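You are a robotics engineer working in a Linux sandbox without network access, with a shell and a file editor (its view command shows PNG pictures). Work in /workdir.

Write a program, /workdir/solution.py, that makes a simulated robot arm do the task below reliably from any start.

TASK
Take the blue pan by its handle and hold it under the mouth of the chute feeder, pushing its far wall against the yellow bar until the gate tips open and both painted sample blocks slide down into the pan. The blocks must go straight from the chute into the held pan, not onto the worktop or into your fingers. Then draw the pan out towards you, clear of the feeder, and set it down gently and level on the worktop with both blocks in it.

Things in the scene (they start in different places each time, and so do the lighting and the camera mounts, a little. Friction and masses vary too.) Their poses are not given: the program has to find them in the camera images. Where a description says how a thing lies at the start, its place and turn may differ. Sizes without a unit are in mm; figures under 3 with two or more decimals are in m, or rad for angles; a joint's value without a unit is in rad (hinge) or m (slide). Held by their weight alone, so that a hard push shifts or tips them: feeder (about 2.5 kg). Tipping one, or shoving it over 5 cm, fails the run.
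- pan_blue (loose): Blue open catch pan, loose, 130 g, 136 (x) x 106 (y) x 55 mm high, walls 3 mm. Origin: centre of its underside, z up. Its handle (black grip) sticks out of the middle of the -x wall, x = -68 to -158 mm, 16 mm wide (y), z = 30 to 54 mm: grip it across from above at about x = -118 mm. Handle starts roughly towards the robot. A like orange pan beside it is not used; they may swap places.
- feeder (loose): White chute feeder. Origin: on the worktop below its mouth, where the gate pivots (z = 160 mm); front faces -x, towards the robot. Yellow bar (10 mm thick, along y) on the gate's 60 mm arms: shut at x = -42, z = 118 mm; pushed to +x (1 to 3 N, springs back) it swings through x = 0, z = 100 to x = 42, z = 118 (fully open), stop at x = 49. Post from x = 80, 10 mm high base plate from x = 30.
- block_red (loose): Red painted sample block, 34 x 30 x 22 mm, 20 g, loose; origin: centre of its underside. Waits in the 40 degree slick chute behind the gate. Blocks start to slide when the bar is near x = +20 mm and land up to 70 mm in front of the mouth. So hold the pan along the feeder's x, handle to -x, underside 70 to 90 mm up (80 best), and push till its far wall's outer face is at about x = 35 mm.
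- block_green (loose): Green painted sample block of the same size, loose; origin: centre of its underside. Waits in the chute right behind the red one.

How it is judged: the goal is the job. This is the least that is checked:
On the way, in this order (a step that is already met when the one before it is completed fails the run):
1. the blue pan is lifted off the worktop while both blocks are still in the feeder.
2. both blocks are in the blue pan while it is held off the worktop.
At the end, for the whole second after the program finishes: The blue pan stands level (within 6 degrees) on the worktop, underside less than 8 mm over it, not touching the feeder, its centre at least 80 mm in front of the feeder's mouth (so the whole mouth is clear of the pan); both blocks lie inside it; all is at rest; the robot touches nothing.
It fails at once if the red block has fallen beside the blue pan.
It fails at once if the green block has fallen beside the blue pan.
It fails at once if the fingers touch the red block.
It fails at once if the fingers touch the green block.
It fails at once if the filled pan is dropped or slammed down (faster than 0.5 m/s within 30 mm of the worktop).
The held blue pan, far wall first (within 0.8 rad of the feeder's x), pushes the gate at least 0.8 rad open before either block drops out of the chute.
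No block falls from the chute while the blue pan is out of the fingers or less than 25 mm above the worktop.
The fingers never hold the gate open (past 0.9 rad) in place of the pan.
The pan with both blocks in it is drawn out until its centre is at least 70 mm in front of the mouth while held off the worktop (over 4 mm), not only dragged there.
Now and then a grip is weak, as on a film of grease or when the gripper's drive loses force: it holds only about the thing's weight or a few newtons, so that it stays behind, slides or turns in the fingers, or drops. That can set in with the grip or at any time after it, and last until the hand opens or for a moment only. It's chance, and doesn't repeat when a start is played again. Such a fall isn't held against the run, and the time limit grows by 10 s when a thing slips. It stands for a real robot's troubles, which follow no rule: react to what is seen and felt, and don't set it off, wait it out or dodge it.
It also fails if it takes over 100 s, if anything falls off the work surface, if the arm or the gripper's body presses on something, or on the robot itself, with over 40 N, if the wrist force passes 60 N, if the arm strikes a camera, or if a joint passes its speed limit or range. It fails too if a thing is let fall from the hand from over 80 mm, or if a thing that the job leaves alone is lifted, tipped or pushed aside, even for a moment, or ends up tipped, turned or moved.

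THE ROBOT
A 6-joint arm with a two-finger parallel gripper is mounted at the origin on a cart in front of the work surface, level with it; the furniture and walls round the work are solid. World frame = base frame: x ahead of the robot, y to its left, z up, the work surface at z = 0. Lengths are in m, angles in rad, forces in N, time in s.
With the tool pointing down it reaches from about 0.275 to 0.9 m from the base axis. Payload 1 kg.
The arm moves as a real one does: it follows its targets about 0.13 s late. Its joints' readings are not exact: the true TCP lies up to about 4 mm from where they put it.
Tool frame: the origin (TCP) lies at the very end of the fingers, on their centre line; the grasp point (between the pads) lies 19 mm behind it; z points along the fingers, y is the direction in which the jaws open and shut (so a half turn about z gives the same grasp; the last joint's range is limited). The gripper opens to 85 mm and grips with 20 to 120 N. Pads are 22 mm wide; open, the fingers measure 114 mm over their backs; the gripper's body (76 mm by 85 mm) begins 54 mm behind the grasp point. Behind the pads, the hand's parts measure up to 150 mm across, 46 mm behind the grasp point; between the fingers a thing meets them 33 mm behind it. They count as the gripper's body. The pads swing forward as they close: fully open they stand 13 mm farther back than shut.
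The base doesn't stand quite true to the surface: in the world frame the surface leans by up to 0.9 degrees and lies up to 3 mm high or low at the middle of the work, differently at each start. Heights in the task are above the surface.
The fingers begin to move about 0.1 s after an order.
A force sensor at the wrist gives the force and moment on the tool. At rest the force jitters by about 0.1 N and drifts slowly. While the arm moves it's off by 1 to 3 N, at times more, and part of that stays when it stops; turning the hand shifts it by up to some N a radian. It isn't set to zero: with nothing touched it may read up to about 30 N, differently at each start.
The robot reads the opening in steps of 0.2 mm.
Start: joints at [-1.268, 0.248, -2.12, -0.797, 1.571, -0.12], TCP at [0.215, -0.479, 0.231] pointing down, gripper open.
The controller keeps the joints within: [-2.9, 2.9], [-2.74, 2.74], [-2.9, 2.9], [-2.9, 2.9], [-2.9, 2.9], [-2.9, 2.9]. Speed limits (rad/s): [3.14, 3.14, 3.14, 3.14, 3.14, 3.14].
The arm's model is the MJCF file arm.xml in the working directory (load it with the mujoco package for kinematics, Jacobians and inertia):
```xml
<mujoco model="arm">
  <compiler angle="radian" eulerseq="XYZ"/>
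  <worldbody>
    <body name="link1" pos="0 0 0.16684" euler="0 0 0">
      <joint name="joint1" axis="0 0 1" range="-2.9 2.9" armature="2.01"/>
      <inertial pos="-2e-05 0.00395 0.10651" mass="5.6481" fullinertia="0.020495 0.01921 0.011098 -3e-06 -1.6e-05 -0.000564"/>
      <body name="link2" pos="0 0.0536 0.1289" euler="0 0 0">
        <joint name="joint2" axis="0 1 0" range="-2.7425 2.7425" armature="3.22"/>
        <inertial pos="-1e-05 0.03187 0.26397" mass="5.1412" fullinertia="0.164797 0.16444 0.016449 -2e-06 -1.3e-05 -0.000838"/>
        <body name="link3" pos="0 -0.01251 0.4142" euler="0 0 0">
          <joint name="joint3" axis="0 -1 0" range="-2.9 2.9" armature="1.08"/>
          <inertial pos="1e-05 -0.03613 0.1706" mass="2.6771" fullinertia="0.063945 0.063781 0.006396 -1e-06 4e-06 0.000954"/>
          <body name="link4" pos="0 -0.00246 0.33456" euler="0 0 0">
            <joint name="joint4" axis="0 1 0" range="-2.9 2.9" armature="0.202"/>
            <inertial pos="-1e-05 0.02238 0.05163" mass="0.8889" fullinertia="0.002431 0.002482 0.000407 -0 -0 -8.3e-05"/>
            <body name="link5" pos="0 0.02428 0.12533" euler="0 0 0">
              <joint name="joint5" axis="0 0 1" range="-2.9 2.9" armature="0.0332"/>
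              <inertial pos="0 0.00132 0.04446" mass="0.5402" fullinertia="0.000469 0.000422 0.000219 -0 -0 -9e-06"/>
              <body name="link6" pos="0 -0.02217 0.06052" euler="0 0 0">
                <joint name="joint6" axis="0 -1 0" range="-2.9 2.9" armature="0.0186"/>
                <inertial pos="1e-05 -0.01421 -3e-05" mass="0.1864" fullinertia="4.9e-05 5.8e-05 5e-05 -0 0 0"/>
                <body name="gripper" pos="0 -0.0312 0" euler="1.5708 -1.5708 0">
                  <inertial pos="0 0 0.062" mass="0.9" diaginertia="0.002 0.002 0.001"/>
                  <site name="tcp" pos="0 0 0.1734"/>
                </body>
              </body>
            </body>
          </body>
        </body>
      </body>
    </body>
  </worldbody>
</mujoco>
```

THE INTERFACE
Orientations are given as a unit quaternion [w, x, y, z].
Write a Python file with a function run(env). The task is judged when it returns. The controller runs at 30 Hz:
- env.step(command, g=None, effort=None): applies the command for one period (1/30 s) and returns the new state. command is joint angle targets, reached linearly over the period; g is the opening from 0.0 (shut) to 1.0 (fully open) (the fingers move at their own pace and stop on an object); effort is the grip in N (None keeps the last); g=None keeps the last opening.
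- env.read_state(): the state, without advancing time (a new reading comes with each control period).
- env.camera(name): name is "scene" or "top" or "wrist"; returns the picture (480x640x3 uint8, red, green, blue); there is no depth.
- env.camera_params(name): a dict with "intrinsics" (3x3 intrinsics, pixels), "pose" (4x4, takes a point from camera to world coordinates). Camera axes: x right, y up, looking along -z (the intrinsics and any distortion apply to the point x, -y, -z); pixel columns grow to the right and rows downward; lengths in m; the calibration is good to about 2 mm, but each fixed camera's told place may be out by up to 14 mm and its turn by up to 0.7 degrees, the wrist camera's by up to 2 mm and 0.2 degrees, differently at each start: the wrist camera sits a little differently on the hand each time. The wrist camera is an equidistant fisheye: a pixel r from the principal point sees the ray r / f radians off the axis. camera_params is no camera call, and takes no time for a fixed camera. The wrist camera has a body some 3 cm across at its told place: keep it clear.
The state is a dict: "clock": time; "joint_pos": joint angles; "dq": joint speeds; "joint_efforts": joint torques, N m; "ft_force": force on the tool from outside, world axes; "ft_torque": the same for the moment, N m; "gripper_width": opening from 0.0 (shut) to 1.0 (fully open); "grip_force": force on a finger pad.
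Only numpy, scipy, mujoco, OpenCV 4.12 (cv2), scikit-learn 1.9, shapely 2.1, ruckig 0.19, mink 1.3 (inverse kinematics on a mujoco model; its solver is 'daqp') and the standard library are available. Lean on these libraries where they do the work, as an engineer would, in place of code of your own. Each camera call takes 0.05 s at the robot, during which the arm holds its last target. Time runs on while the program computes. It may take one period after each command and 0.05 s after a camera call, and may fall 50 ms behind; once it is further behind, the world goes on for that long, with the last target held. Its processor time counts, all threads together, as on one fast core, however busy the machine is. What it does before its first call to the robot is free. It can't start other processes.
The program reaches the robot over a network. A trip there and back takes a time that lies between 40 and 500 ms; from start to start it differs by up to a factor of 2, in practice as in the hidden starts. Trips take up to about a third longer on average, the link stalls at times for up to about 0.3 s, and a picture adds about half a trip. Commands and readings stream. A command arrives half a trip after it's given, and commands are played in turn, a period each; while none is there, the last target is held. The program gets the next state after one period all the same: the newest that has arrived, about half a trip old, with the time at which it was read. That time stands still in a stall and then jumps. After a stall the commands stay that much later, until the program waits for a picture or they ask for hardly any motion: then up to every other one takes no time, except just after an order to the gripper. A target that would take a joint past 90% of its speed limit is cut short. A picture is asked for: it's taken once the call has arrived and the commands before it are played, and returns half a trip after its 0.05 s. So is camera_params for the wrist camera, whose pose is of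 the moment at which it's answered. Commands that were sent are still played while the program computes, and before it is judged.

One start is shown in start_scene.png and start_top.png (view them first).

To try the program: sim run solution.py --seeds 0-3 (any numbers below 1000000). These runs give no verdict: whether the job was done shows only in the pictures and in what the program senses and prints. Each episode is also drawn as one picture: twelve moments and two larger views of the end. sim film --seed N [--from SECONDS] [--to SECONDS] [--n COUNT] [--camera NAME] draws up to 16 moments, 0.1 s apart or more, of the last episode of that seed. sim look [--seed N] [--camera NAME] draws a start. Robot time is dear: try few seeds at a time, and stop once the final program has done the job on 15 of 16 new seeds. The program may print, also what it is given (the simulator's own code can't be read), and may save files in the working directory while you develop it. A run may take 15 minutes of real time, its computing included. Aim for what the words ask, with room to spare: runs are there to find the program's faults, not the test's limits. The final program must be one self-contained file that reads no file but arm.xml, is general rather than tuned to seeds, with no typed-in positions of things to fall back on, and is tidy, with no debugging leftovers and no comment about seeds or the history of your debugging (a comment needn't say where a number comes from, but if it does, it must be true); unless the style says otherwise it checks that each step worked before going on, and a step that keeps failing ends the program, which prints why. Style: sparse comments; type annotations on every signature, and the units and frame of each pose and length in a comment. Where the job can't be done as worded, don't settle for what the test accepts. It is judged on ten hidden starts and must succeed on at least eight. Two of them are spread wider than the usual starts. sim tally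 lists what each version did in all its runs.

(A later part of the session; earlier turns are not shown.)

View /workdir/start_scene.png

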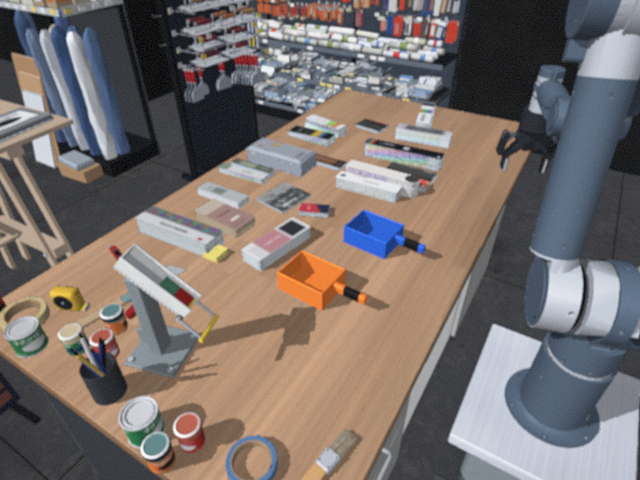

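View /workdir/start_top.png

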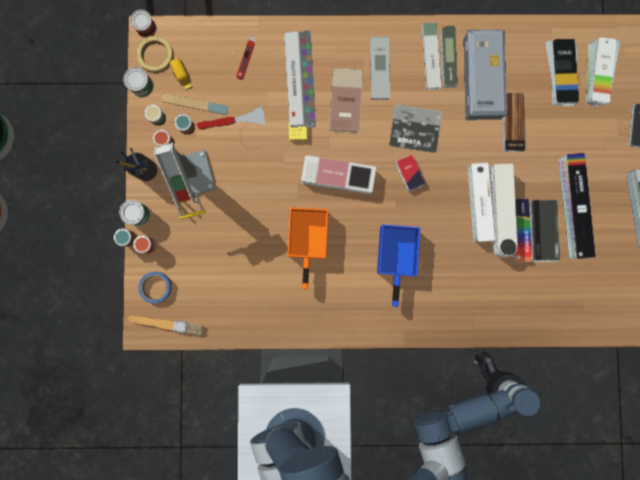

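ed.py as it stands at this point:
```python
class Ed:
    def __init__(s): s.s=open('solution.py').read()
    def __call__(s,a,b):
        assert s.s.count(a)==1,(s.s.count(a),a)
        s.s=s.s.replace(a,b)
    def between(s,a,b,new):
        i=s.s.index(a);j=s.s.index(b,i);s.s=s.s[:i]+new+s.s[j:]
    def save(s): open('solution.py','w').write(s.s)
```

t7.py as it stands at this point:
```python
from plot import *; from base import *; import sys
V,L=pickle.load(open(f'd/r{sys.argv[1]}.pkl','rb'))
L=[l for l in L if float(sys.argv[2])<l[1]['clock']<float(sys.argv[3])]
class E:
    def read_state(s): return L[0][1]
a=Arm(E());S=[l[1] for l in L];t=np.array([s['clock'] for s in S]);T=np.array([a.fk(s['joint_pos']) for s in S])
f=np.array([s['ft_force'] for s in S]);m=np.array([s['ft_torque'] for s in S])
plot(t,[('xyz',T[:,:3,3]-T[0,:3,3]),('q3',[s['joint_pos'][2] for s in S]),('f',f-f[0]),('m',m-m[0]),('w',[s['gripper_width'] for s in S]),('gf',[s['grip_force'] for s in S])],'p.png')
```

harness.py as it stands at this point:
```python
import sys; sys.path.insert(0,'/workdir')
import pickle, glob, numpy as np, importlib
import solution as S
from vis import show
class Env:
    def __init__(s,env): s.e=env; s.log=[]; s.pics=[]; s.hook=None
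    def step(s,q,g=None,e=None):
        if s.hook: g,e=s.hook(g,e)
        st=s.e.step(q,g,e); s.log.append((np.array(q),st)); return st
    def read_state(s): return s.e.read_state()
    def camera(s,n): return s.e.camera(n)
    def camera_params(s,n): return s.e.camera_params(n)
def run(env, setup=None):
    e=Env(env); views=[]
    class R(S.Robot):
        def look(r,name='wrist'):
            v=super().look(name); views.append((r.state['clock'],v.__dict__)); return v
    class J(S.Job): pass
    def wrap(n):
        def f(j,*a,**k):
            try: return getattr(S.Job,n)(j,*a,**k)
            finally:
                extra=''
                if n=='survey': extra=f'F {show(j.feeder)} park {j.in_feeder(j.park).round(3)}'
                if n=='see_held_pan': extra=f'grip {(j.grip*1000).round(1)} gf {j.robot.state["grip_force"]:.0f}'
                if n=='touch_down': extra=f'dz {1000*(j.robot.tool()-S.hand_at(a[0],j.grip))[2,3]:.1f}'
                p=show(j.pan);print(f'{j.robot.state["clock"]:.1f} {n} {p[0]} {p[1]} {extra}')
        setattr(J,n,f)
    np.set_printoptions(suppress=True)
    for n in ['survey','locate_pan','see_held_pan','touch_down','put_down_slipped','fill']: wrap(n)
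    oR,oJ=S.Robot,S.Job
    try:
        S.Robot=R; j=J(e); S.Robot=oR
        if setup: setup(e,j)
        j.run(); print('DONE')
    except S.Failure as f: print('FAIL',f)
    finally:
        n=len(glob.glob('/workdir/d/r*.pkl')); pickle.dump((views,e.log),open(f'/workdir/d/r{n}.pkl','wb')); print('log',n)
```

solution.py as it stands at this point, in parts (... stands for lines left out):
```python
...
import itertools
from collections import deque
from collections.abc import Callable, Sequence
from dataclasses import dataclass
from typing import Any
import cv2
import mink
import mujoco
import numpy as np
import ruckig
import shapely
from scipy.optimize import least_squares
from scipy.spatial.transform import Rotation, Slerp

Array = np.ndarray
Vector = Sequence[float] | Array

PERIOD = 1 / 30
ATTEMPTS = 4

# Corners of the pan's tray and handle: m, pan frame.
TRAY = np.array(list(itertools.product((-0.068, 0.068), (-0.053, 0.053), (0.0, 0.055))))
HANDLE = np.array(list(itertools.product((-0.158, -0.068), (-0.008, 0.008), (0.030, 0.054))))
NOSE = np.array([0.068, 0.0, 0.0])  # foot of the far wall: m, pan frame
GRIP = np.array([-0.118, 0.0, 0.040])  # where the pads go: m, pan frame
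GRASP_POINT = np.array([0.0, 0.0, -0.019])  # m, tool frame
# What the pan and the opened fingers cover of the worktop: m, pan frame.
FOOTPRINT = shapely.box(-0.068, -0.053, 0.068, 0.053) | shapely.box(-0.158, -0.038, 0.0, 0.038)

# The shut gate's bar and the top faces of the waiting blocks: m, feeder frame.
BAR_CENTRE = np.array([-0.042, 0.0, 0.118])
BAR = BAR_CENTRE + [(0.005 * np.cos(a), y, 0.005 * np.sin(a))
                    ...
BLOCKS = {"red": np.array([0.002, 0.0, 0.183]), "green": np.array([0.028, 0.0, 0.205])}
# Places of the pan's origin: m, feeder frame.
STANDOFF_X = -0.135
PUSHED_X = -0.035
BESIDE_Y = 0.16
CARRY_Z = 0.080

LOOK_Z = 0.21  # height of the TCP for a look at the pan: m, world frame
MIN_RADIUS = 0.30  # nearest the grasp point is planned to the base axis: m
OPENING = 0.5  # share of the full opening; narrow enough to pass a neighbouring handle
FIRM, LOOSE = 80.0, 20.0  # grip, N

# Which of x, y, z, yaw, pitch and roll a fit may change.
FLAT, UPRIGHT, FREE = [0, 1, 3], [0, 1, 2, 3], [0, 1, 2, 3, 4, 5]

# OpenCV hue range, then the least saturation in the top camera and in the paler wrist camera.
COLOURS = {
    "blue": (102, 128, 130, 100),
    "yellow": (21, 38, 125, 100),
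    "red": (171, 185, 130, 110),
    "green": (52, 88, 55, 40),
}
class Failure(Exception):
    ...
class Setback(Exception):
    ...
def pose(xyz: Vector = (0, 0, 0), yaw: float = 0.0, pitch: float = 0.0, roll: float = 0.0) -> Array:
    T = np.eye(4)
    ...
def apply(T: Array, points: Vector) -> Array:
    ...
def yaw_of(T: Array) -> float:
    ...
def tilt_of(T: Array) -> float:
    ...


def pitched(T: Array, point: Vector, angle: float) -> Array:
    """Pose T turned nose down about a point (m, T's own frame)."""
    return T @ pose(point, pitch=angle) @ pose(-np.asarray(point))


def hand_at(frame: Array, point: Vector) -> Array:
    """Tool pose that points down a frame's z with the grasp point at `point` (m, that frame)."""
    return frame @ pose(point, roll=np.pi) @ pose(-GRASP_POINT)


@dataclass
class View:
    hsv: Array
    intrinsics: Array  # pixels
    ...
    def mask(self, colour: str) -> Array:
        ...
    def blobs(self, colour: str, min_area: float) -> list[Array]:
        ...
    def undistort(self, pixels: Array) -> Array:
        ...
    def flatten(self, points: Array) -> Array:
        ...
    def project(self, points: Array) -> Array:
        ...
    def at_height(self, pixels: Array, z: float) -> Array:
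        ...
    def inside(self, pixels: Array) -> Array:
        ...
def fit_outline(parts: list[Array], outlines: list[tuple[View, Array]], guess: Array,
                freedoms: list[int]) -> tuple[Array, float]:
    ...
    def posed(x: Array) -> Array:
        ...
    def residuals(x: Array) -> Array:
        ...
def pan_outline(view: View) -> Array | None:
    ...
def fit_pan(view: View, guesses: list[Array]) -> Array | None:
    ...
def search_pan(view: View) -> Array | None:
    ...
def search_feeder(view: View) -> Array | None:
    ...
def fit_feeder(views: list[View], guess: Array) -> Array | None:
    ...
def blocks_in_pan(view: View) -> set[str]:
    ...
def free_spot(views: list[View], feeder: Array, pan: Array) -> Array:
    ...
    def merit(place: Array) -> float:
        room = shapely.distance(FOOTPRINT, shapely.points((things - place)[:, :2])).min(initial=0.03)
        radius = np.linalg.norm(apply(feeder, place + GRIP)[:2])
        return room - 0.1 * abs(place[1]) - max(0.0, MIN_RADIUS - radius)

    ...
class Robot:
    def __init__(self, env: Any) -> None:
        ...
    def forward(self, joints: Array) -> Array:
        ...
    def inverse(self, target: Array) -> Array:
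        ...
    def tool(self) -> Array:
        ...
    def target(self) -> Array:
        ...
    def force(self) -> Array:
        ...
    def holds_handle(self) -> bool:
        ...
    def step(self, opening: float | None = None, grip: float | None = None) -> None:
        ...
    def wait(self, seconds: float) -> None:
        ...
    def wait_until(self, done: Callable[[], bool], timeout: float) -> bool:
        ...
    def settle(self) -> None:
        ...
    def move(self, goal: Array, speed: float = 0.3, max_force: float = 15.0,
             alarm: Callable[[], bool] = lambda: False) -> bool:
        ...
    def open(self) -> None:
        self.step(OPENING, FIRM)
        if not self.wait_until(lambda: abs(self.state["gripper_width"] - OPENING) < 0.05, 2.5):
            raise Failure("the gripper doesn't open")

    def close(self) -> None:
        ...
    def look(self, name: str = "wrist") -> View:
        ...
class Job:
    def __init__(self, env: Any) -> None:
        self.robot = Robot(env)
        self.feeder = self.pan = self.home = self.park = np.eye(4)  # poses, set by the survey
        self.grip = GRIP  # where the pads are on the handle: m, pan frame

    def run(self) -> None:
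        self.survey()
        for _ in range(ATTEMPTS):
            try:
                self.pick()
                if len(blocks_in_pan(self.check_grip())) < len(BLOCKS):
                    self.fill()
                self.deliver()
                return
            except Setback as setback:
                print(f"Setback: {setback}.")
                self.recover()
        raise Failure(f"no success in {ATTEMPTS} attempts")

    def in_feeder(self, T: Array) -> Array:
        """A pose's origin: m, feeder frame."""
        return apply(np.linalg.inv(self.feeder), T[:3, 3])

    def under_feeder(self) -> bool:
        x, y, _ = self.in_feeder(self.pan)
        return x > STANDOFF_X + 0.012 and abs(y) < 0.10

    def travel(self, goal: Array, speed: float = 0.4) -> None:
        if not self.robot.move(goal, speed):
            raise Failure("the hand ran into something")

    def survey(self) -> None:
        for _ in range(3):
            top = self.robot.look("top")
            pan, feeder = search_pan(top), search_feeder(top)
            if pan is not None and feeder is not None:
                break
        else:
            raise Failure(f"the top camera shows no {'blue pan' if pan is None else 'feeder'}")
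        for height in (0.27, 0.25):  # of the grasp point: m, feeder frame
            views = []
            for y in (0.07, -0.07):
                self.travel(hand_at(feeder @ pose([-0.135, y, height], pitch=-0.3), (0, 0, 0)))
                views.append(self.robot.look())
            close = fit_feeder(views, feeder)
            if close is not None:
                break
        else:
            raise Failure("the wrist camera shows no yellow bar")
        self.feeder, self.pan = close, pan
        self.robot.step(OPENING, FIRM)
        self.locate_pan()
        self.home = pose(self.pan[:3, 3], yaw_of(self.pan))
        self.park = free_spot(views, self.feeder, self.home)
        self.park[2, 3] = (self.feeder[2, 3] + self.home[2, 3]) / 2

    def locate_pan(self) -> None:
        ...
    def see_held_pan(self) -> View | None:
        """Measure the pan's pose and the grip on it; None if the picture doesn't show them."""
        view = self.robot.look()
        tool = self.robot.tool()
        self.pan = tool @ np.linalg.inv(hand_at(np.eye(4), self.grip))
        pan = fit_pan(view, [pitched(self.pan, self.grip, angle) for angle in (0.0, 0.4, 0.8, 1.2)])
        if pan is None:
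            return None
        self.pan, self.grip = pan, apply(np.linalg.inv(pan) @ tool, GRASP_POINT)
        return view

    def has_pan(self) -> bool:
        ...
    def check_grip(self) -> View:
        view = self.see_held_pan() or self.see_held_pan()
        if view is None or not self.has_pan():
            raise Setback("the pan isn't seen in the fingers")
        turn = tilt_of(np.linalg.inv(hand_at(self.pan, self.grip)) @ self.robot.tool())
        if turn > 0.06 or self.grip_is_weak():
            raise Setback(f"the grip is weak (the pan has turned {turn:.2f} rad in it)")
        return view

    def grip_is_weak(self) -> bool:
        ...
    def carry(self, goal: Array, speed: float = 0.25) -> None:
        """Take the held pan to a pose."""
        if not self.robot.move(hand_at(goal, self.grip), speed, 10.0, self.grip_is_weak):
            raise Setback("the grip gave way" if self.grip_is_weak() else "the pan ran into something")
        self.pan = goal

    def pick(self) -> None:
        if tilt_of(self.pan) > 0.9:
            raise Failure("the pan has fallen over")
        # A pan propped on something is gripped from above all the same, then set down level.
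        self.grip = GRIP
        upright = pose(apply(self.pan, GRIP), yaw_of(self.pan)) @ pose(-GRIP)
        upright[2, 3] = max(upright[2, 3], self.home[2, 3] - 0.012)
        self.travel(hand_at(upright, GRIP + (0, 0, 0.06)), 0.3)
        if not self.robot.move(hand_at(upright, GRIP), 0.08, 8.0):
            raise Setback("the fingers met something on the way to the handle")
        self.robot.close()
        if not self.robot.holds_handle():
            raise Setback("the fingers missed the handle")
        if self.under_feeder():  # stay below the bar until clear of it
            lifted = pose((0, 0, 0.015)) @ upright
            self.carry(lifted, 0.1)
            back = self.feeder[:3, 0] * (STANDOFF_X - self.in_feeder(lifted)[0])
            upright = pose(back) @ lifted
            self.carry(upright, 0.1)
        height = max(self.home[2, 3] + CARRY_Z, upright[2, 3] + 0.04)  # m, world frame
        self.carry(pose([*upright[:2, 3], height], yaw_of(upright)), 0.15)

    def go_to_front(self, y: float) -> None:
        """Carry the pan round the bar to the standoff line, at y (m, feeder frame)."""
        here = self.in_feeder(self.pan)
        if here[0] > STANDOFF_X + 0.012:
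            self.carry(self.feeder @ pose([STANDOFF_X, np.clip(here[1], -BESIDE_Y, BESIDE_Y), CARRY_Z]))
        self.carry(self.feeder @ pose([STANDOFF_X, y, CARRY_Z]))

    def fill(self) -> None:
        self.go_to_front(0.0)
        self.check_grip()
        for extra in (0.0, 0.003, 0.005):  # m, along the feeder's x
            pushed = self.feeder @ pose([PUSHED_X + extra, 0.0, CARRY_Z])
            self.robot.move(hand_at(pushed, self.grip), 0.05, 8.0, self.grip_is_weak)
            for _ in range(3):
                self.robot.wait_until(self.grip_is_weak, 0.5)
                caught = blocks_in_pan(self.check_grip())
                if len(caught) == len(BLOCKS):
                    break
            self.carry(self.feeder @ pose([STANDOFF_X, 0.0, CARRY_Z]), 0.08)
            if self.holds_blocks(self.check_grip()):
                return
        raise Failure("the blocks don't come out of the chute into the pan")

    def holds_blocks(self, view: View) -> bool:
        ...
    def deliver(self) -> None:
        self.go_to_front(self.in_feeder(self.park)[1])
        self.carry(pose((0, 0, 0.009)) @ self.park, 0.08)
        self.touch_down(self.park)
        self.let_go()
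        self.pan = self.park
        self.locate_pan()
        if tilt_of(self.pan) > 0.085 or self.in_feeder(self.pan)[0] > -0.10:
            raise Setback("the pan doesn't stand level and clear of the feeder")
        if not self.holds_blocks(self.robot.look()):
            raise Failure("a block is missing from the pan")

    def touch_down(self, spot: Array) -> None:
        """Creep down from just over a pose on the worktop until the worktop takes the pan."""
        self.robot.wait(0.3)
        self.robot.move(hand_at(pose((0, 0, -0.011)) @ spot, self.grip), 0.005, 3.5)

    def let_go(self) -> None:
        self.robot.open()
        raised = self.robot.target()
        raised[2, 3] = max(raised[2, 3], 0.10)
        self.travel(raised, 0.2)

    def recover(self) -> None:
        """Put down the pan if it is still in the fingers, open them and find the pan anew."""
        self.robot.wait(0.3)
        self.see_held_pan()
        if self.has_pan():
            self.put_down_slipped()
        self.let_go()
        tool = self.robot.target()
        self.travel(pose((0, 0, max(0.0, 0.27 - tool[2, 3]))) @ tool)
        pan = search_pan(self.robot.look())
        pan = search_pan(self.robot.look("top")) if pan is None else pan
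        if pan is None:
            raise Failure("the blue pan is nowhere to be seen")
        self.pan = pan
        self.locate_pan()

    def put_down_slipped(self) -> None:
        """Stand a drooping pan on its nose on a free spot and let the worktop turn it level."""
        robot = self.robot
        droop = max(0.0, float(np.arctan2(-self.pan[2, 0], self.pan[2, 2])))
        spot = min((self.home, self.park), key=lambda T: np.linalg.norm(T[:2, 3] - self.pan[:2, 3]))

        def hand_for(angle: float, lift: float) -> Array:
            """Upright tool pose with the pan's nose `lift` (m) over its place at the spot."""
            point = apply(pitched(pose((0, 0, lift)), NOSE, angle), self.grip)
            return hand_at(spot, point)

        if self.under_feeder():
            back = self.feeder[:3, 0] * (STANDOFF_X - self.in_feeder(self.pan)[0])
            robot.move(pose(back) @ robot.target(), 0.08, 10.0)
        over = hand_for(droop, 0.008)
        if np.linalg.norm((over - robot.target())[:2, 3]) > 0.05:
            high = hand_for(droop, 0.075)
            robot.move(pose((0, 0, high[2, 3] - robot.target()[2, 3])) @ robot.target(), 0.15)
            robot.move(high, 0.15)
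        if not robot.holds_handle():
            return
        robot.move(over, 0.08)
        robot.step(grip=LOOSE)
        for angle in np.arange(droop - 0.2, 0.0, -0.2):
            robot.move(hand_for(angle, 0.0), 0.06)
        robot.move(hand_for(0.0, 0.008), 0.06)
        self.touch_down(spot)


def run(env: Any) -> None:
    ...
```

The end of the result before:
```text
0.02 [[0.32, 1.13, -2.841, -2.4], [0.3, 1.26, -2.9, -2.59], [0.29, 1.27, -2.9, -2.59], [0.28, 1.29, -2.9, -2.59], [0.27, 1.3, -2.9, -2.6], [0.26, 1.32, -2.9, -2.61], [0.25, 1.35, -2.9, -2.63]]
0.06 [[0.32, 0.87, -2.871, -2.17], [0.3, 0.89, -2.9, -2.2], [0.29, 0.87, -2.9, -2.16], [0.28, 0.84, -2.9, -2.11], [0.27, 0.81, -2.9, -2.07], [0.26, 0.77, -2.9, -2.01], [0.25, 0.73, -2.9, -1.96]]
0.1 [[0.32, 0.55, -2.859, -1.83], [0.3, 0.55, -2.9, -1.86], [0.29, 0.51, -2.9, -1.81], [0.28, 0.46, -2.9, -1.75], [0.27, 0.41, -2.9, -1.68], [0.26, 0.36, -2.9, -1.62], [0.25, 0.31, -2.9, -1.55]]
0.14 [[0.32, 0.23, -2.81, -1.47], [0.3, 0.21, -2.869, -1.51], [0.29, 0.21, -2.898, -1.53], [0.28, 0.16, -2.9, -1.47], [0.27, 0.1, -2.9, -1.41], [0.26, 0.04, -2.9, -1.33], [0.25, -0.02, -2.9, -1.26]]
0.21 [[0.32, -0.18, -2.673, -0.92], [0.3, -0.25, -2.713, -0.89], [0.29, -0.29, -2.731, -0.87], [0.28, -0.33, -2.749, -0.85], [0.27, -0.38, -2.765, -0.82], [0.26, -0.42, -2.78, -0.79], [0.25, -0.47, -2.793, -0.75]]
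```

```bash
cd /workdir; python - <<'E'
from ed import Ed
r=Ed()
r('''def hand_at(frame: Array, point: Vector) -> Array:
    """Tool pose that points down a frame's z with the grasp point at `point` (m, that frame)."""
    return frame @ pose(point, roll=np.pi) @ pose(-GRASP_POINT)
''','''def hand_at(frame: Array, point: Vector, lean: float = 0.0) -> Array:
    """Tool pose with the grasp point at `point` (m, in `frame`), upright or leaning to its +x."""
    return frame @ pose(point, pitch=lean, roll=np.pi) @ pose(-GRASP_POINT)
''')
r("hand_at(feeder @ pose([-0.135, y, height], pitch=-0.3), (0, 0, 0))","hand_at(feeder, (-0.135, y, height), lean=-0.3)")
r("MIN_RADIUS = 0.30  # nearest the grasp point is planned to the base axis: m","UPRIGHT_REACH = 0.335  # nearer to the base axis than this (m), the hand must lean outwards\nMAX_LEAN = 0.25  # more would bring the wrist camera close to the chute")
r("- max(0.0, MIN_RADIUS - radius)","- 0.5 * max(0.0, UPRIGHT_REACH - 0.04 - radius)")
r("FIRM, LOOSE = 80.0","FIRM, LOOSE = 100.0")
r("self.step(OPENING, FIRM)\n        if not","self.step(OPENING)\n        if not")
r("self.robot.step(OPENING, FIRM)","self.robot.step(OPENING)")
r('''m, pan frame

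    def run''','''m, pan frame
        self.lean = 0.0  # of the hand on the handle

    def run''')
r('''    def travel(self''','''    def holding(self, pan: Array) -> Array:
        """Tool pose that holds the pan at a pose."""
        return hand_at(pan, self.grip, self.lean)

    def travel(self''')
r("np.linalg.inv(hand_at(np.eye(4), self.grip))","np.linalg.inv(self.holding(np.eye(4)))")
r("np.linalg.inv(hand_at(self.pan, self.grip))","np.linalg.inv(self.holding(self.pan))")
r("hand_at(goal, self.grip)","self.holding(goal)")
r("hand_at(pushed, self.grip)","self.holding(pushed)")
r("hand_at(spot, point)","hand_at(spot, point, self.lean)")
r('''"""Upright tool pose with''','''"""Tool pose with''')
r('''        self.grip = GRIP
        upright''','''        self.grip, self.lean = GRIP, self.lean_for_route()
        upright''')
r("hand_at(upright, GRIP + (0, 0, 0.06)), 0.3","pose((0, 0, 0.06)) @ self.holding(upright), 0.3")
r("hand_at(upright, GRIP), 0.08","self.holding(upright), 0.08")
r.between("    def go_to_front","    def fill",'''    def route(self, y: float) -> list[Array]:
        """Poses that take the pan round the bar to the standoff line, at y (m, feeder frame)."""
        here = self.in_feeder(self.pan)
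        stops = [np.clip(here[1], -BESIDE_Y, BESIDE_Y), y] if here[0] > STANDOFF_X + 0.012 else [y]
        return [self.feeder @ pose([STANDOFF_X, stop, CARRY_Z]) for stop in stops]

    def lean_for_route(self) -> float:
        places = [self.home, self.pan, *self.route(0.0), self.park]
        nearest = shapely.LineString([apply(T, GRIP)[:2] for T in places]).distance(shapely.Point(0, 0))
        return float(np.clip((UPRIGHT_REACH - nearest) / 0.21, 0.0, MAX_LEAN))  # 0.21 m gained per rad

''')
r("        self.go_to_front(0.0)\n","        for stop in self.route(0.0):\n            self.carry(stop)\n")
r("        self.go_to_front(self.in_feeder(self.park)[1])\n","        for stop in self.route(self.in_feeder(self.park)[1]):\n            self.carry(stop)\n")
r('''        self.robot.move(hand_at(pose((0, 0, -0.011)) @ spot, self.grip), 0.005, 3.5)
''','''        hanging = self.robot.force()[2]
        for _ in range(3):
            if self.robot.move(self.holding(pose((0, 0, -0.011)) @ spot), 0.004, 3.0):
                return  # a weak grip slides on the handle before any force builds up
            self.robot.wait(0.2)
            if self.robot.force()[2] > hanging + 1.0:
                return
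        raise Setback("the worktop isn't felt under the pan")
''')
r('''        self.travel(pose((0, 0, max(0.0, 0.27 - tool[2, 3]))) @ tool)
''','''        self.travel(hand_at(pose([*tool[:2, 3], 0.0], yaw_of(tool)), (0.0, 0.0, 0.29)))
''')
r('''        for _ in range(ATTEMPTS):
            try:
                self.pick()''','''        for attempt in range(ATTEMPTS):
            try:
                if attempt:
                    self.recover()
                self.pick()''')
r('''                print(f"Setback: {setback}.")
                self.recover()
''','''                print(f"Setback: {setback}.")
''')
r.save()
s=open('harness.py').read()
s=s.replace("S.hand_at(a[0],j.grip)","j.holding(a[0])").replace("gf {j.","lean {j.lean:.2f} gf {j.")
s=s.replace("st=s.e.step(q,g,e); s.log","st=s.fake(s.e.step(q,g,e)); s.log").replace("return s.e.read_state()","return s.fake(s.e.read_state())").replace("s.hook=None","s.hook=None; s.fake=lambda x:x")
s+='''
def inject(when, width, steps, hide=False, reach=None):
    def setup(e,j):
        if reach: S.UPRIGHT_REACH=reach
        st={'n':None,'on':False}
        def hook(g,eff):
            if st['n'] is None and j.robot.holds_handle() and when(j,j.in_feeder(j.robot.target()@np.linalg.inv(j.holding(np.eye(4))))):
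                st['n']=0; st['on']=True; print(f"INJECT at {j.robot.state['clock']:.1f}"); return width,eff
            if st['on']:
                st['n']+=1
                if g is not None: st['on']=False
                elif st['n']==steps: st['on']=False; return 0.,eff
            return g,eff
        e.hook=hook
        if hide: e.fake=lambda x: {**x,'grip_force':100.} if st['n'] is not None and .12<x['gripper_width']<.36 else x
    return lambda env: run(env,setup)
'''
open('harness.py','w').write(s)
E
mk(){ printf "import sys; sys.path.insert(0,'/workdir')\nimport harness\nrun=harness.inject($2)\n" > $1; }
mk iA.py "lambda j,p: p[0]>-.08 and abs(p[1])<.01, .186, 9999, reach=.40"
mk iB.py "lambda j,p: p[0]>-.037 and abs(p[1])<.01 and j.robot.state['dq'].__abs__().max()<.01, .30, 15"
mk iC.py "lambda j,p: -.12<p[1]<-.05 and p[2]>.06, .190, 7, hide=True"
sim run iA.py --seeds 7 & sim run iB.py --seeds 11 & sim run iC.py --seeds 3 & wait
```

```text
seed 11: ran (60.93 s, 1.05 s of it while the program computed)
  peaks (forces smoothed over 0.04 s; joint_speed as a share of its limit): {'wrist_N': 13.63, 'joint_speed': 0.39}
  printed:
    11.6 locate_pan [ 474.2 -387.7    4. ] [-8.86 -0.3  -0.42] 
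    11.6 survey [ 474.2 -387.7    4. ] [-8.86 -0.3  -0.42] F (array([613.3, 250.8,  -4.1]), array([0.51, 0.  , 0.  ])) park [-0.135 -0.01   0.004]
    18.5 see_held_pan [ 474.2 -388.6   82. ] [-8.59 -0.67 -0.11] grip [-117.9    1.7   43.4] lean 0.00 gf 98
    22.9 see_held_pan [478.6 250.5  77.3] [ 0.63 -0.39  0.55] grip [-118.     1.5   42.7] lean 0.00 gf 97
    INJECT at 26.0
    27.1 see_held_pan [534.2 249.3  -0.5] [-2.07 -0.12 -0.13] grip [-71.2  -0.5 121.2] lean 0.00 gf 0
    27.1 fill [534.2 249.3  -0.5] [-2.07 -0.12 -0.13] 
    Setback: the pan isn't seen in the fingers.
    28.3 see_held_pan [534.3 249.   -0.7] [-2.12 -0.45 -0.11] grip [-70.6  -0.  121.8] lean 0.00 gf 0
    35.8 locate_pan [533.3 249.1   0.3] [-2.04 -0.32  0.1 ] 
    45.1 see_held_pan [479.  247.9  82.2] [-1.8  -0.11  0.53] grip [-118.8    1.6   42. ] lean 0.00 gf 98
    53.9 touch_down [478.4 239.6   8.9] [0.51 0.   0.  ] dz -2.6
    58.8 locate_pan [478.7 241.4   0.1] [ 0.88 -0.65  0.85] 
    DONE
    log 10
seed 7: ran (70.67 s, 0.28 s of it while the program computed)
  peaks (forces smoothed over 0.04 s; joint_speed as a share of its limit): {'wrist_N': 5.98, 'joint_speed': 0.39}
  printed:
    11.8 locate_pan [ 450.7 -215.6    4.5] [-1.96 -0.86  0.52] 
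    11.8 survey [ 450.7 -215.6    4.5] [-1.96 -0.86  0.52] F (array([571.9, 165.8,   5.1]), array([4.01, 0.  , 0.  ])) park [-0.135  0.02  -0.   ]
    19.2 see_held_pan [ 450.7 -215.8   83.8] [-1.86 -0.47  0.56] grip [-118.3    0.5   41.7] lean 0.25 gf 97
    23.0 see_held_pan [437.5 157.1  86.1] [ 4.12 -0.39  0.54] grip [-118.4    0.5   41.6] lean 0.25 gf 97
    INJECT at 24.1
    26.6 see_held_pan [499.4 160.5  38.3] [ 4.4  25.62 -1.08] grip [-117.2    0.5   41.8] lean 0.25 gf 6
    26.6 fill [499.4 160.5  38.3] [ 4.4  25.62 -1.08] 
    Setback: the grip is weak (the pan has turned 0.45 rad in it).
    27.9 see_held_pan [499.6 160.6  38.3] [ 4.39 25.49 -1.04] grip [-117.2    0.5   42. ] lean 0.25 gf 6
    45.0 touch_down [499.6 160.6  38.3] [ 4.39 25.49 -1.04] dz 0.3
    45.0 put_down_slipped [499.6 160.6  38.3] [ 4.39 25.49 -1.04] 
    Setback: the worktop isn't felt under the pan.
    46.1 see_held_pan [438.8 177.2   9.4] [ 4.19 -2.02  0.21] grip [-118.2    0.5   42. ] lean 0.25 gf 5
    56.5 touch_down [438.8 177.2   9.4] [ 4.19 -2.02  0.21] dz 0.5
    56.5 put_down_slipped [438.8 177.2   9.4] [ 4.19 -2.02  0.21] 
    Setback: the worktop isn't felt under the pan.
    57.6 see_held_pan [436.9 176.9   8.7] [ 4.23 -1.52  0.03] grip [-117.9    0.6   41.8] lean 0.25 gf 5
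    68.8 touch_down [436.9 176.9   8.7] [ 4.23 -1.52  0.03] dz -0.1
    68.8 put_down_slipped [436.9 176.9   8.7] [ 4.23 -1.52  0.03] 
    Setback: the worktop isn't felt under the pan.
    FAIL no success in 4 attempts
    log 11
seed 3: ran (66.48 s, 0.11 s of it while the program computed)
  peaks (forces smoothed over 0.04 s; joint_speed as a share of its limit): {'wrist_N': 15.24, 'joint_speed': 0.55}
  printed:
    11.4 locate_pan [520.2   7.6   3.2] [ 3.56 -1.59  1.  ] 
    11.4 survey [520.2   7.6   3.2] [ 3.56 -1.59  1.  ] F (array([565.8, 251.6,  -0.1]), array([9.97, 0.  , 0.  ])) park [-0.135  0.     0.002]
    19.0 see_held_pan [519.9   6.2  84.3] [ 3.53 -1.04  0.57] grip [-118.     1.    41.1] lean 0.00 gf 97
    INJECT at 21.0
    23.7 see_held_pan [422.1 128.   -0.4] [-3.39 -1.11 -0.08] grip [-107.9   74.4  123.6] lean 0.00 gf 0
    23.7 fill [422.1 128.   -0.4] [-3.39 -1.11 -0.08] 
    Setback: the pan isn't seen in the fingers.
    24.9 see_held_pan [422.1 127.7  -0.4] [-3.43 -1.37 -1.8 ] grip [-107.4   70.8  126.3] lean 0.00 gf 0
    31.7 locate_pan [421.6 128.6   1.9] [-3.59 -0.32  0.71] 
    39.4 see_held_pan [422.4 127.6  81.5] [-3.52 -1.    0.73] grip [-118.3    1.2   43.8] lean 0.01 gf 100
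    41.9 see_held_pan [433.4 229.1  82. ] [10.05 -1.07  0.79] grip [-118.3    1.2   43.9] lean 0.01 gf 100
    46.1 see_held_pan [531.5 246.1  81.2] [10.   -0.5   0.35] grip [-118.2    1.1   43.6] lean 0.01 gf 100
    49.2 see_held_pan [433.6 228.9  81.8] [10.   -0.98  0.68] grip [-118.3    1.2   43.8] lean 0.01 gf 100
    49.2 fill [433.6 228.9  81.8] [10.   -0.98  0.68] 
    58.7 touch_down [432.8 228.3  10.5] [9.97 0.   0.  ] dz -3.2
    64.1 locate_pan [433.7 230.    2.7] [10.04 -1.75  0.4 ] 
    DONE
    log 12
seed 11 drawn, picture: /workdir/pics/film_15_11.png
1 run
seed 3 drawn, picture: /workdir/pics/film_16_3.png
1 run
seed 7 drawn, picture: /workdir/pics/film_14_7.png
1 run
```

```bash
cd /workdir; python t7.py 11 23 47; sim film --seed 7 --from 24 --to 45 --n 12
```

View /workdir/p.png

View /workdir/pics/film_15_11.png

```text
picture: /workdir/pics/part_0_7.png
```

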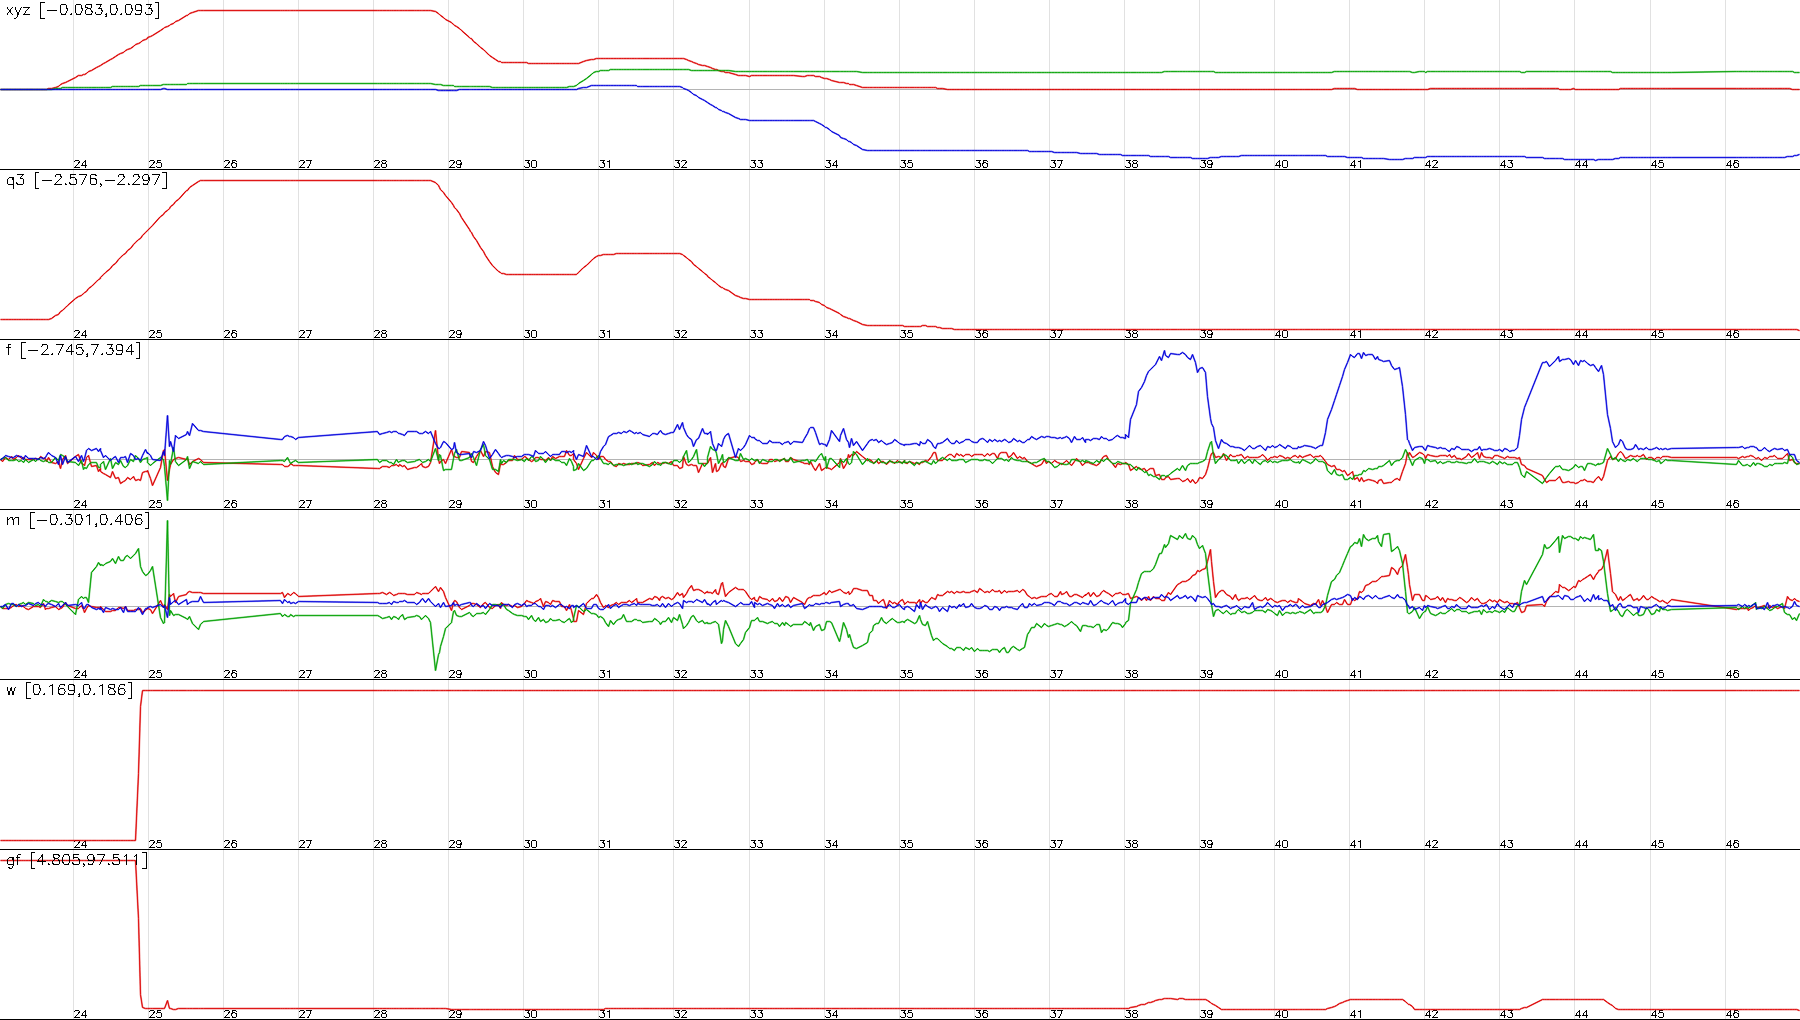

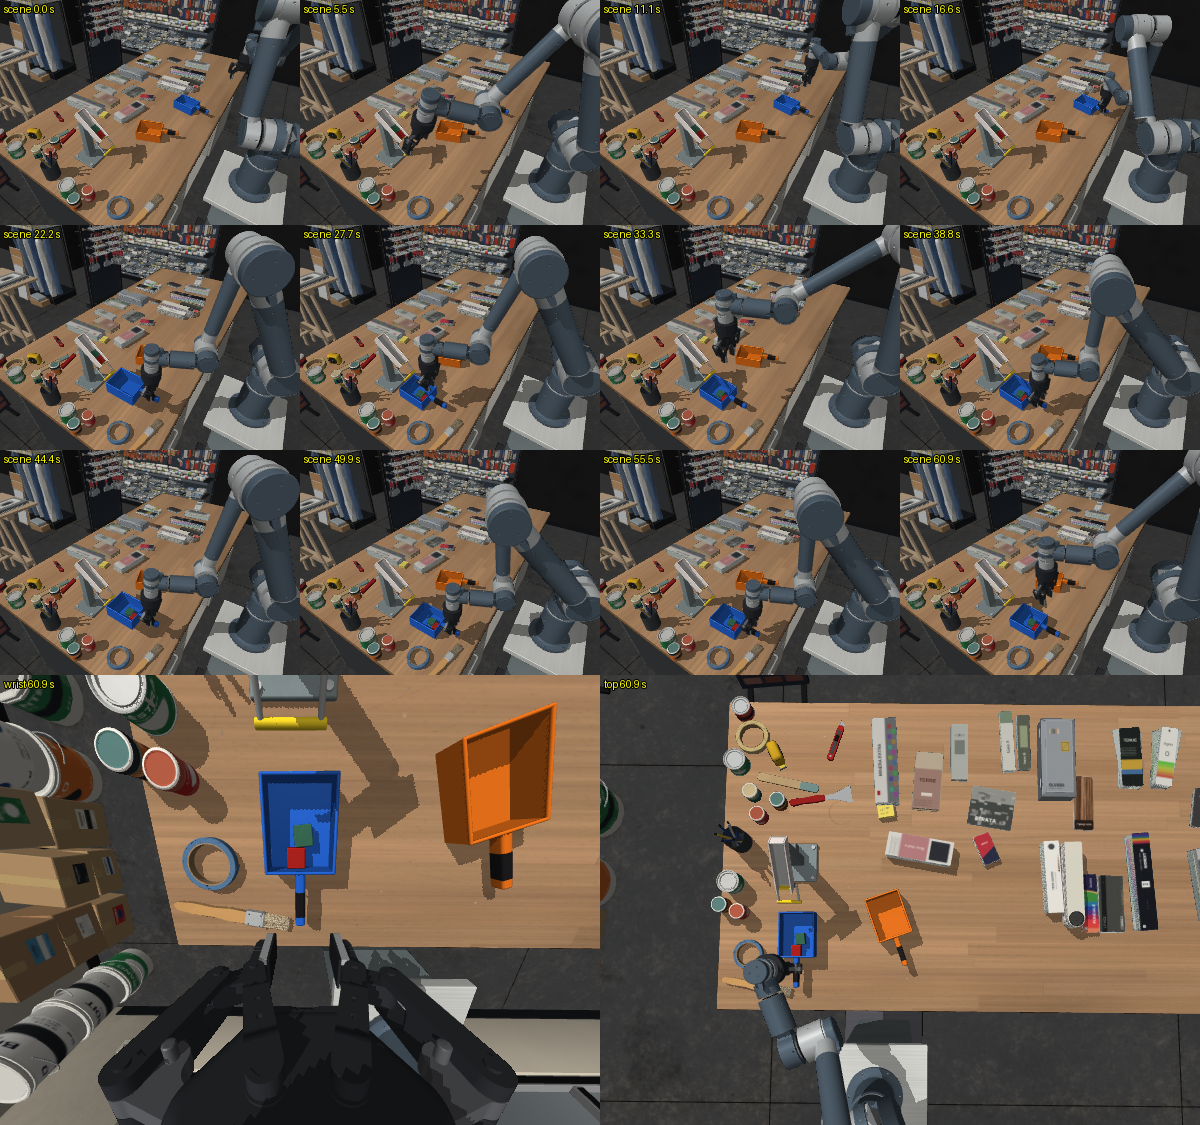

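```bash
cd /workdir; python - <<'E'
from ed import Ed
r=Ed()
r.between("        for _ in range(3):\n            if self.robot.move(self.holding(pose((0, 0, -0.011))","    def let_go",'''        # In a weak grip the handle slides, so the contact shows only while pressing, or not at all.
        for _ in range(2):
            if self.robot.move(self.holding(pose((0, 0, -0.011)) @ spot), 0.004, 3.0):
                return
            self.robot.wait(0.2)
            if self.robot.force()[2] > hanging + 1.0:
                return

''')
r("np.arange(droop - 0.2, 0.0, -0.2)","np.arange(droop - 0.35, 0.15, -0.35)")
r("robot.move(hand_for(0.0, 0.008), 0.06)","robot.move(hand_for(0.0, 0.007), 0.06)")
r.save()
E
cat > t8.py <<'E'
from solution import *
rng=np.random.default_rng(0)
R=Robot.__new__(Robot);R.model = mink.Configuration(mujoco.MjModel.from_xml_path("arm.xml"));R.task = mink.FrameTask("tcp", "site", position_cost=1.0, orientation_cost=0.3)
bad=0;worst=[]
for k in range(150):
    j=Job.__new__(Job);j.robot=R;j.grip=GRIP
    j.feeder=pose([rng.uniform(.52,.74),rng.uniform(.03,.34),0],rng.uniform(-.15,.5))
    j.pan=j.home=pose([rng.uniform(.41,.65),rng.uniform(-.44,j.feeder[1,3]-.2),0],rng.uniform(-.55,.55))
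    j.park=j.feeder@pose([STANDOFF_X,0,0]);j.lean=j.lean_for_route()
    up=lambda z,T:pose((0,0,z))@T
    R.joints=np.array([-1.268, 0.248, -2.12, -0.797, 1.571, -0.12])
    W=[hand_at(j.feeder,(-.135,y,.27),-.3) for y in (.07,-.07)]+[hand_at(j.pan,(-.09,0,.229))]+[j.holding(T) for T in [up(.06,j.pan),j.pan,up(.08,j.pan),*j.route(0),j.feeder@pose([PUSHED_X,0,.08]),up(.08,j.park),up(-.011,j.park),up(.08,j.park)]]+[hand_at(j.park,(-.09,0,.229))]
    Q=[]
    try:
        for i,G in enumerate(W):
            A=R.target();sl=Slerp([0,1],Rotation.from_matrix([A[:3,:3],G[:3,:3]]))
            for u in np.linspace(0,1,15):
                T=pose(A[:3,3]*(1-u)+u*G[:3,3]);T[:3,:3]=sl(u).as_matrix();R.joints=R.inverse(T);Q.append(R.joints)
        worst.append((np.min(Q,0)[2],np.min(Q,0)[3],np.max(Q,0)[1],j.lean))
    except Failure as f: bad+=1;print(i,f,j.feeder[:2,3].round(2),round(yaw_of(j.feeder),2),j.pan[:2,3].round(2),round(j.lean,2))
w=np.array(worst);print(bad,np.sort(w[:,0])[:12].round(2),w.min(0),w.max(0))
E
python t8.py
mk(){ printf "import sys; sys.path.insert(0,'/workdir')\nimport harness\nrun=harness.inject($2)\n" > $1; }
mk iC.py "lambda j,p: -.38<p[1]<-.3 and p[2]>.06, .186, 9999, hide=True"
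sim run iA.py --seeds 7 & sim run iC.py --seeds 5 & wait
```

```text
0 [-2.83 -2.83 -2.82 -2.82 -2.82 -2.82 -2.82 -2.82 -2.82 -2.82 -2.82 -2.82] [-2.83477659 -2.26413061  0.75966236  0.        ] [-2.43108005 -1.36416922  1.05522963  0.25      ]
seed 5: ran (70.76 s, 0.31 s of it while the program computed)
  peaks (forces smoothed over 0.04 s; joint_speed as a share of its limit): {'wrist_N': 9.44, 'joint_speed': 0.42}
  printed:
    10.1 locate_pan [ 583.4 -356.     0.4] [19.   -1.15  0.48] 
    10.1 survey [ 583.4 -356.     0.4] [19.   -1.15  0.48] F (array([637.5, 185.7,   3.2]), array([5.08, 0.  , 0.  ])) park [-0.135  0.    -0.001]
    16.2 see_held_pan [ 582.8 -357.7   80.9] [19.03 -0.6   0.57] grip [-117.5    1.4   40.7] lean 0.00 gf 97
    INJECT at 17.1
    21.6 see_held_pan [503.3 173.6  83.7] [ 5.03 -0.21  0.02] grip [-117.6    1.5   40.6] lean 0.00 gf 100
    25.4 see_held_pan [572.3 179.7  35.8] [ 5.05 26.15  0.06] grip [-117.     1.6   40.7] lean 0.00 gf 100
    25.4 fill [572.3 179.7  35.8] [ 5.05 26.15  0.06] 
    Setback: the grip is weak (the pan has turned 0.46 rad in it).
    26.3 see_held_pan [572.3 180.3  35.8] [ 5.15 26.29  0.94] grip [-117.1    1.8   40.4] lean 0.00 gf 100
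    34.8 touch_down [572.3 180.3  35.8] [ 5.15 26.29  0.94] dz 3.7
    34.8 put_down_slipped [572.3 180.3  35.8] [ 5.15 26.29  0.94] 
    41.9 locate_pan [503.1 174.8   6.4] [ 5.   -0.44  0.63] 
    48.0 see_held_pan [503.3 173.4  78.9] [ 4.97 -0.26  0.64] grip [-118.3    1.4   42. ] lean 0.00 gf 100
    49.3 see_held_pan [503.  173.9  83.6] [ 5.18 -0.09 -0.08] grip [-118.3    1.4   41.8] lean 0.00 gf 100
    53.0 see_held_pan [602.3 182.7  82.7] [5.13 0.11 0.17] grip [-118.1    1.5   42. ] lean 0.00 gf 100
    54.0 see_held_pan [602.3 182.7  82.7] [5.11 0.17 0.25] grip [-118.1    1.5   41.9] lean 0.00 gf 100
    55.1 see_held_pan [602.3 182.8  82.7] [5.08 0.12 0.43] grip [-118.1    1.5   41.9] lean 0.00 gf 100
    57.7 see_held_pan [503.3 174.   83.7] [ 5.13 -0.13 -0.01] grip [-118.2    1.4   41.8] lean 0.00 gf 100
    58.2 fill [503.3 174.   83.7] [ 5.13 -0.13 -0.01] 
    64.4 touch_down [503.  173.8  10.8] [5.08 0.   0.  ] dz 2.4
    68.7 locate_pan [503.8 175.1   6.3] [ 5.15 -0.94  0.81] 
    DONE
    log 13
seed 5 drawn, picture: /workdir/pics/film_17_5.png
1 run
seed 7: stopped at 100.01 s: out of time (100.01 s, 0.3 s of it while the program computed)
  peaks (forces smoothed over 0.04 s; joint_speed as a share of its limit): {'wrist_N': 19.04, 'joint_speed': 0.39}
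  printed:
    11.8 locate_pan [ 450.7 -215.6    4.5] [-1.96 -0.86  0.52] 
    11.8 survey [ 450.7 -215.6    4.5] [-1.96 -0.86  0.52] F (array([571.9, 165.8,   5.1]), array([4.01, 0.  , 0.  ])) park [-0.135  0.02  -0.   ]
    19.2 see_held_pan [ 450.7 -215.8   83.8] [-1.86 -0.47  0.56] grip [-118.3    0.5   41.7] lean 0.25 gf 97
    23.0 see_held_pan [437.5 157.1  86.1] [ 4.12 -0.39  0.54] grip [-118.4    0.5   41.6] lean 0.25 gf 97
    INJECT at 24.1
    26.6 see_held_pan [499.4 160.5  38.3] [ 4.4  25.62 -1.08] grip [-117.2    0.5   41.8] lean 0.25 gf 6
    26.6 fill [499.4 160.5  38.3] [ 4.4  25.62 -1.08] 
    Setback: the grip is weak (the pan has turned 0.45 rad in it).
    27.9 see_held_pan [499.5 160.4  38.3] [ 4.4  25.64 -1.27] grip [-117.2    0.5   41.8] lean 0.25 gf 6
    40.0 touch_down [499.5 160.4  38.3] [ 4.4  25.64 -1.27] dz 1.5
    40.0 put_down_slipped [499.5 160.4  38.3] [ 4.4  25.64 -1.27] 
    48.5 locate_pan [437.4 177.8   9.1] [ 4.17 -1.09  0.93] 
    Setback: the grip gave way.
    55.3 see_held_pan [438.1 177.2   7.9] [ 4.47 -0.34 -0.07] grip [-119.2    0.6   41.3] lean 0.25 gf 29
    65.0 touch_down [438.1 177.2   7.9] [ 4.47 -0.34 -0.07] dz 0.3
    65.0 put_down_slipped [438.1 177.2   7.9] [ 4.47 -0.34 -0.07] 
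    73.4 locate_pan [436.5 177.8   8.9] [ 4.27 -1.03  0.46] 
    80.6 see_held_pan [437.3 177.6  84.2] [ 4.35 -0.5   0.36] grip [-119.2    0.4   41.4] lean 0.25 gf 97
    82.7 see_held_pan [437.5 156.9  86.2] [ 4.07 -0.41  0.41] grip [-119.3    0.3   41.2] lean 0.25 gf 97
    87.0 see_held_pan [536.9 163.7  85. ] [ 4.09 -0.02  0.3 ] grip [-119.2    0.4   41.3] lean 0.25 gf 98
    90.1 see_held_pan [437.6 156.9  86. ] [ 4.07 -0.51  0.46] grip [-119.2    0.4   41.4] lean 0.25 gf 98
    90.1 fill [437.6 156.9  86. ] [ 4.07 -0.51  0.46] 
    98.4 touch_down [435.8 176.3  13.8] [4.01 0.   0.  ] dz 0.8
    log 14
seed 7 drawn, picture: /workdir/pics/film_18_7.png
1 run
```

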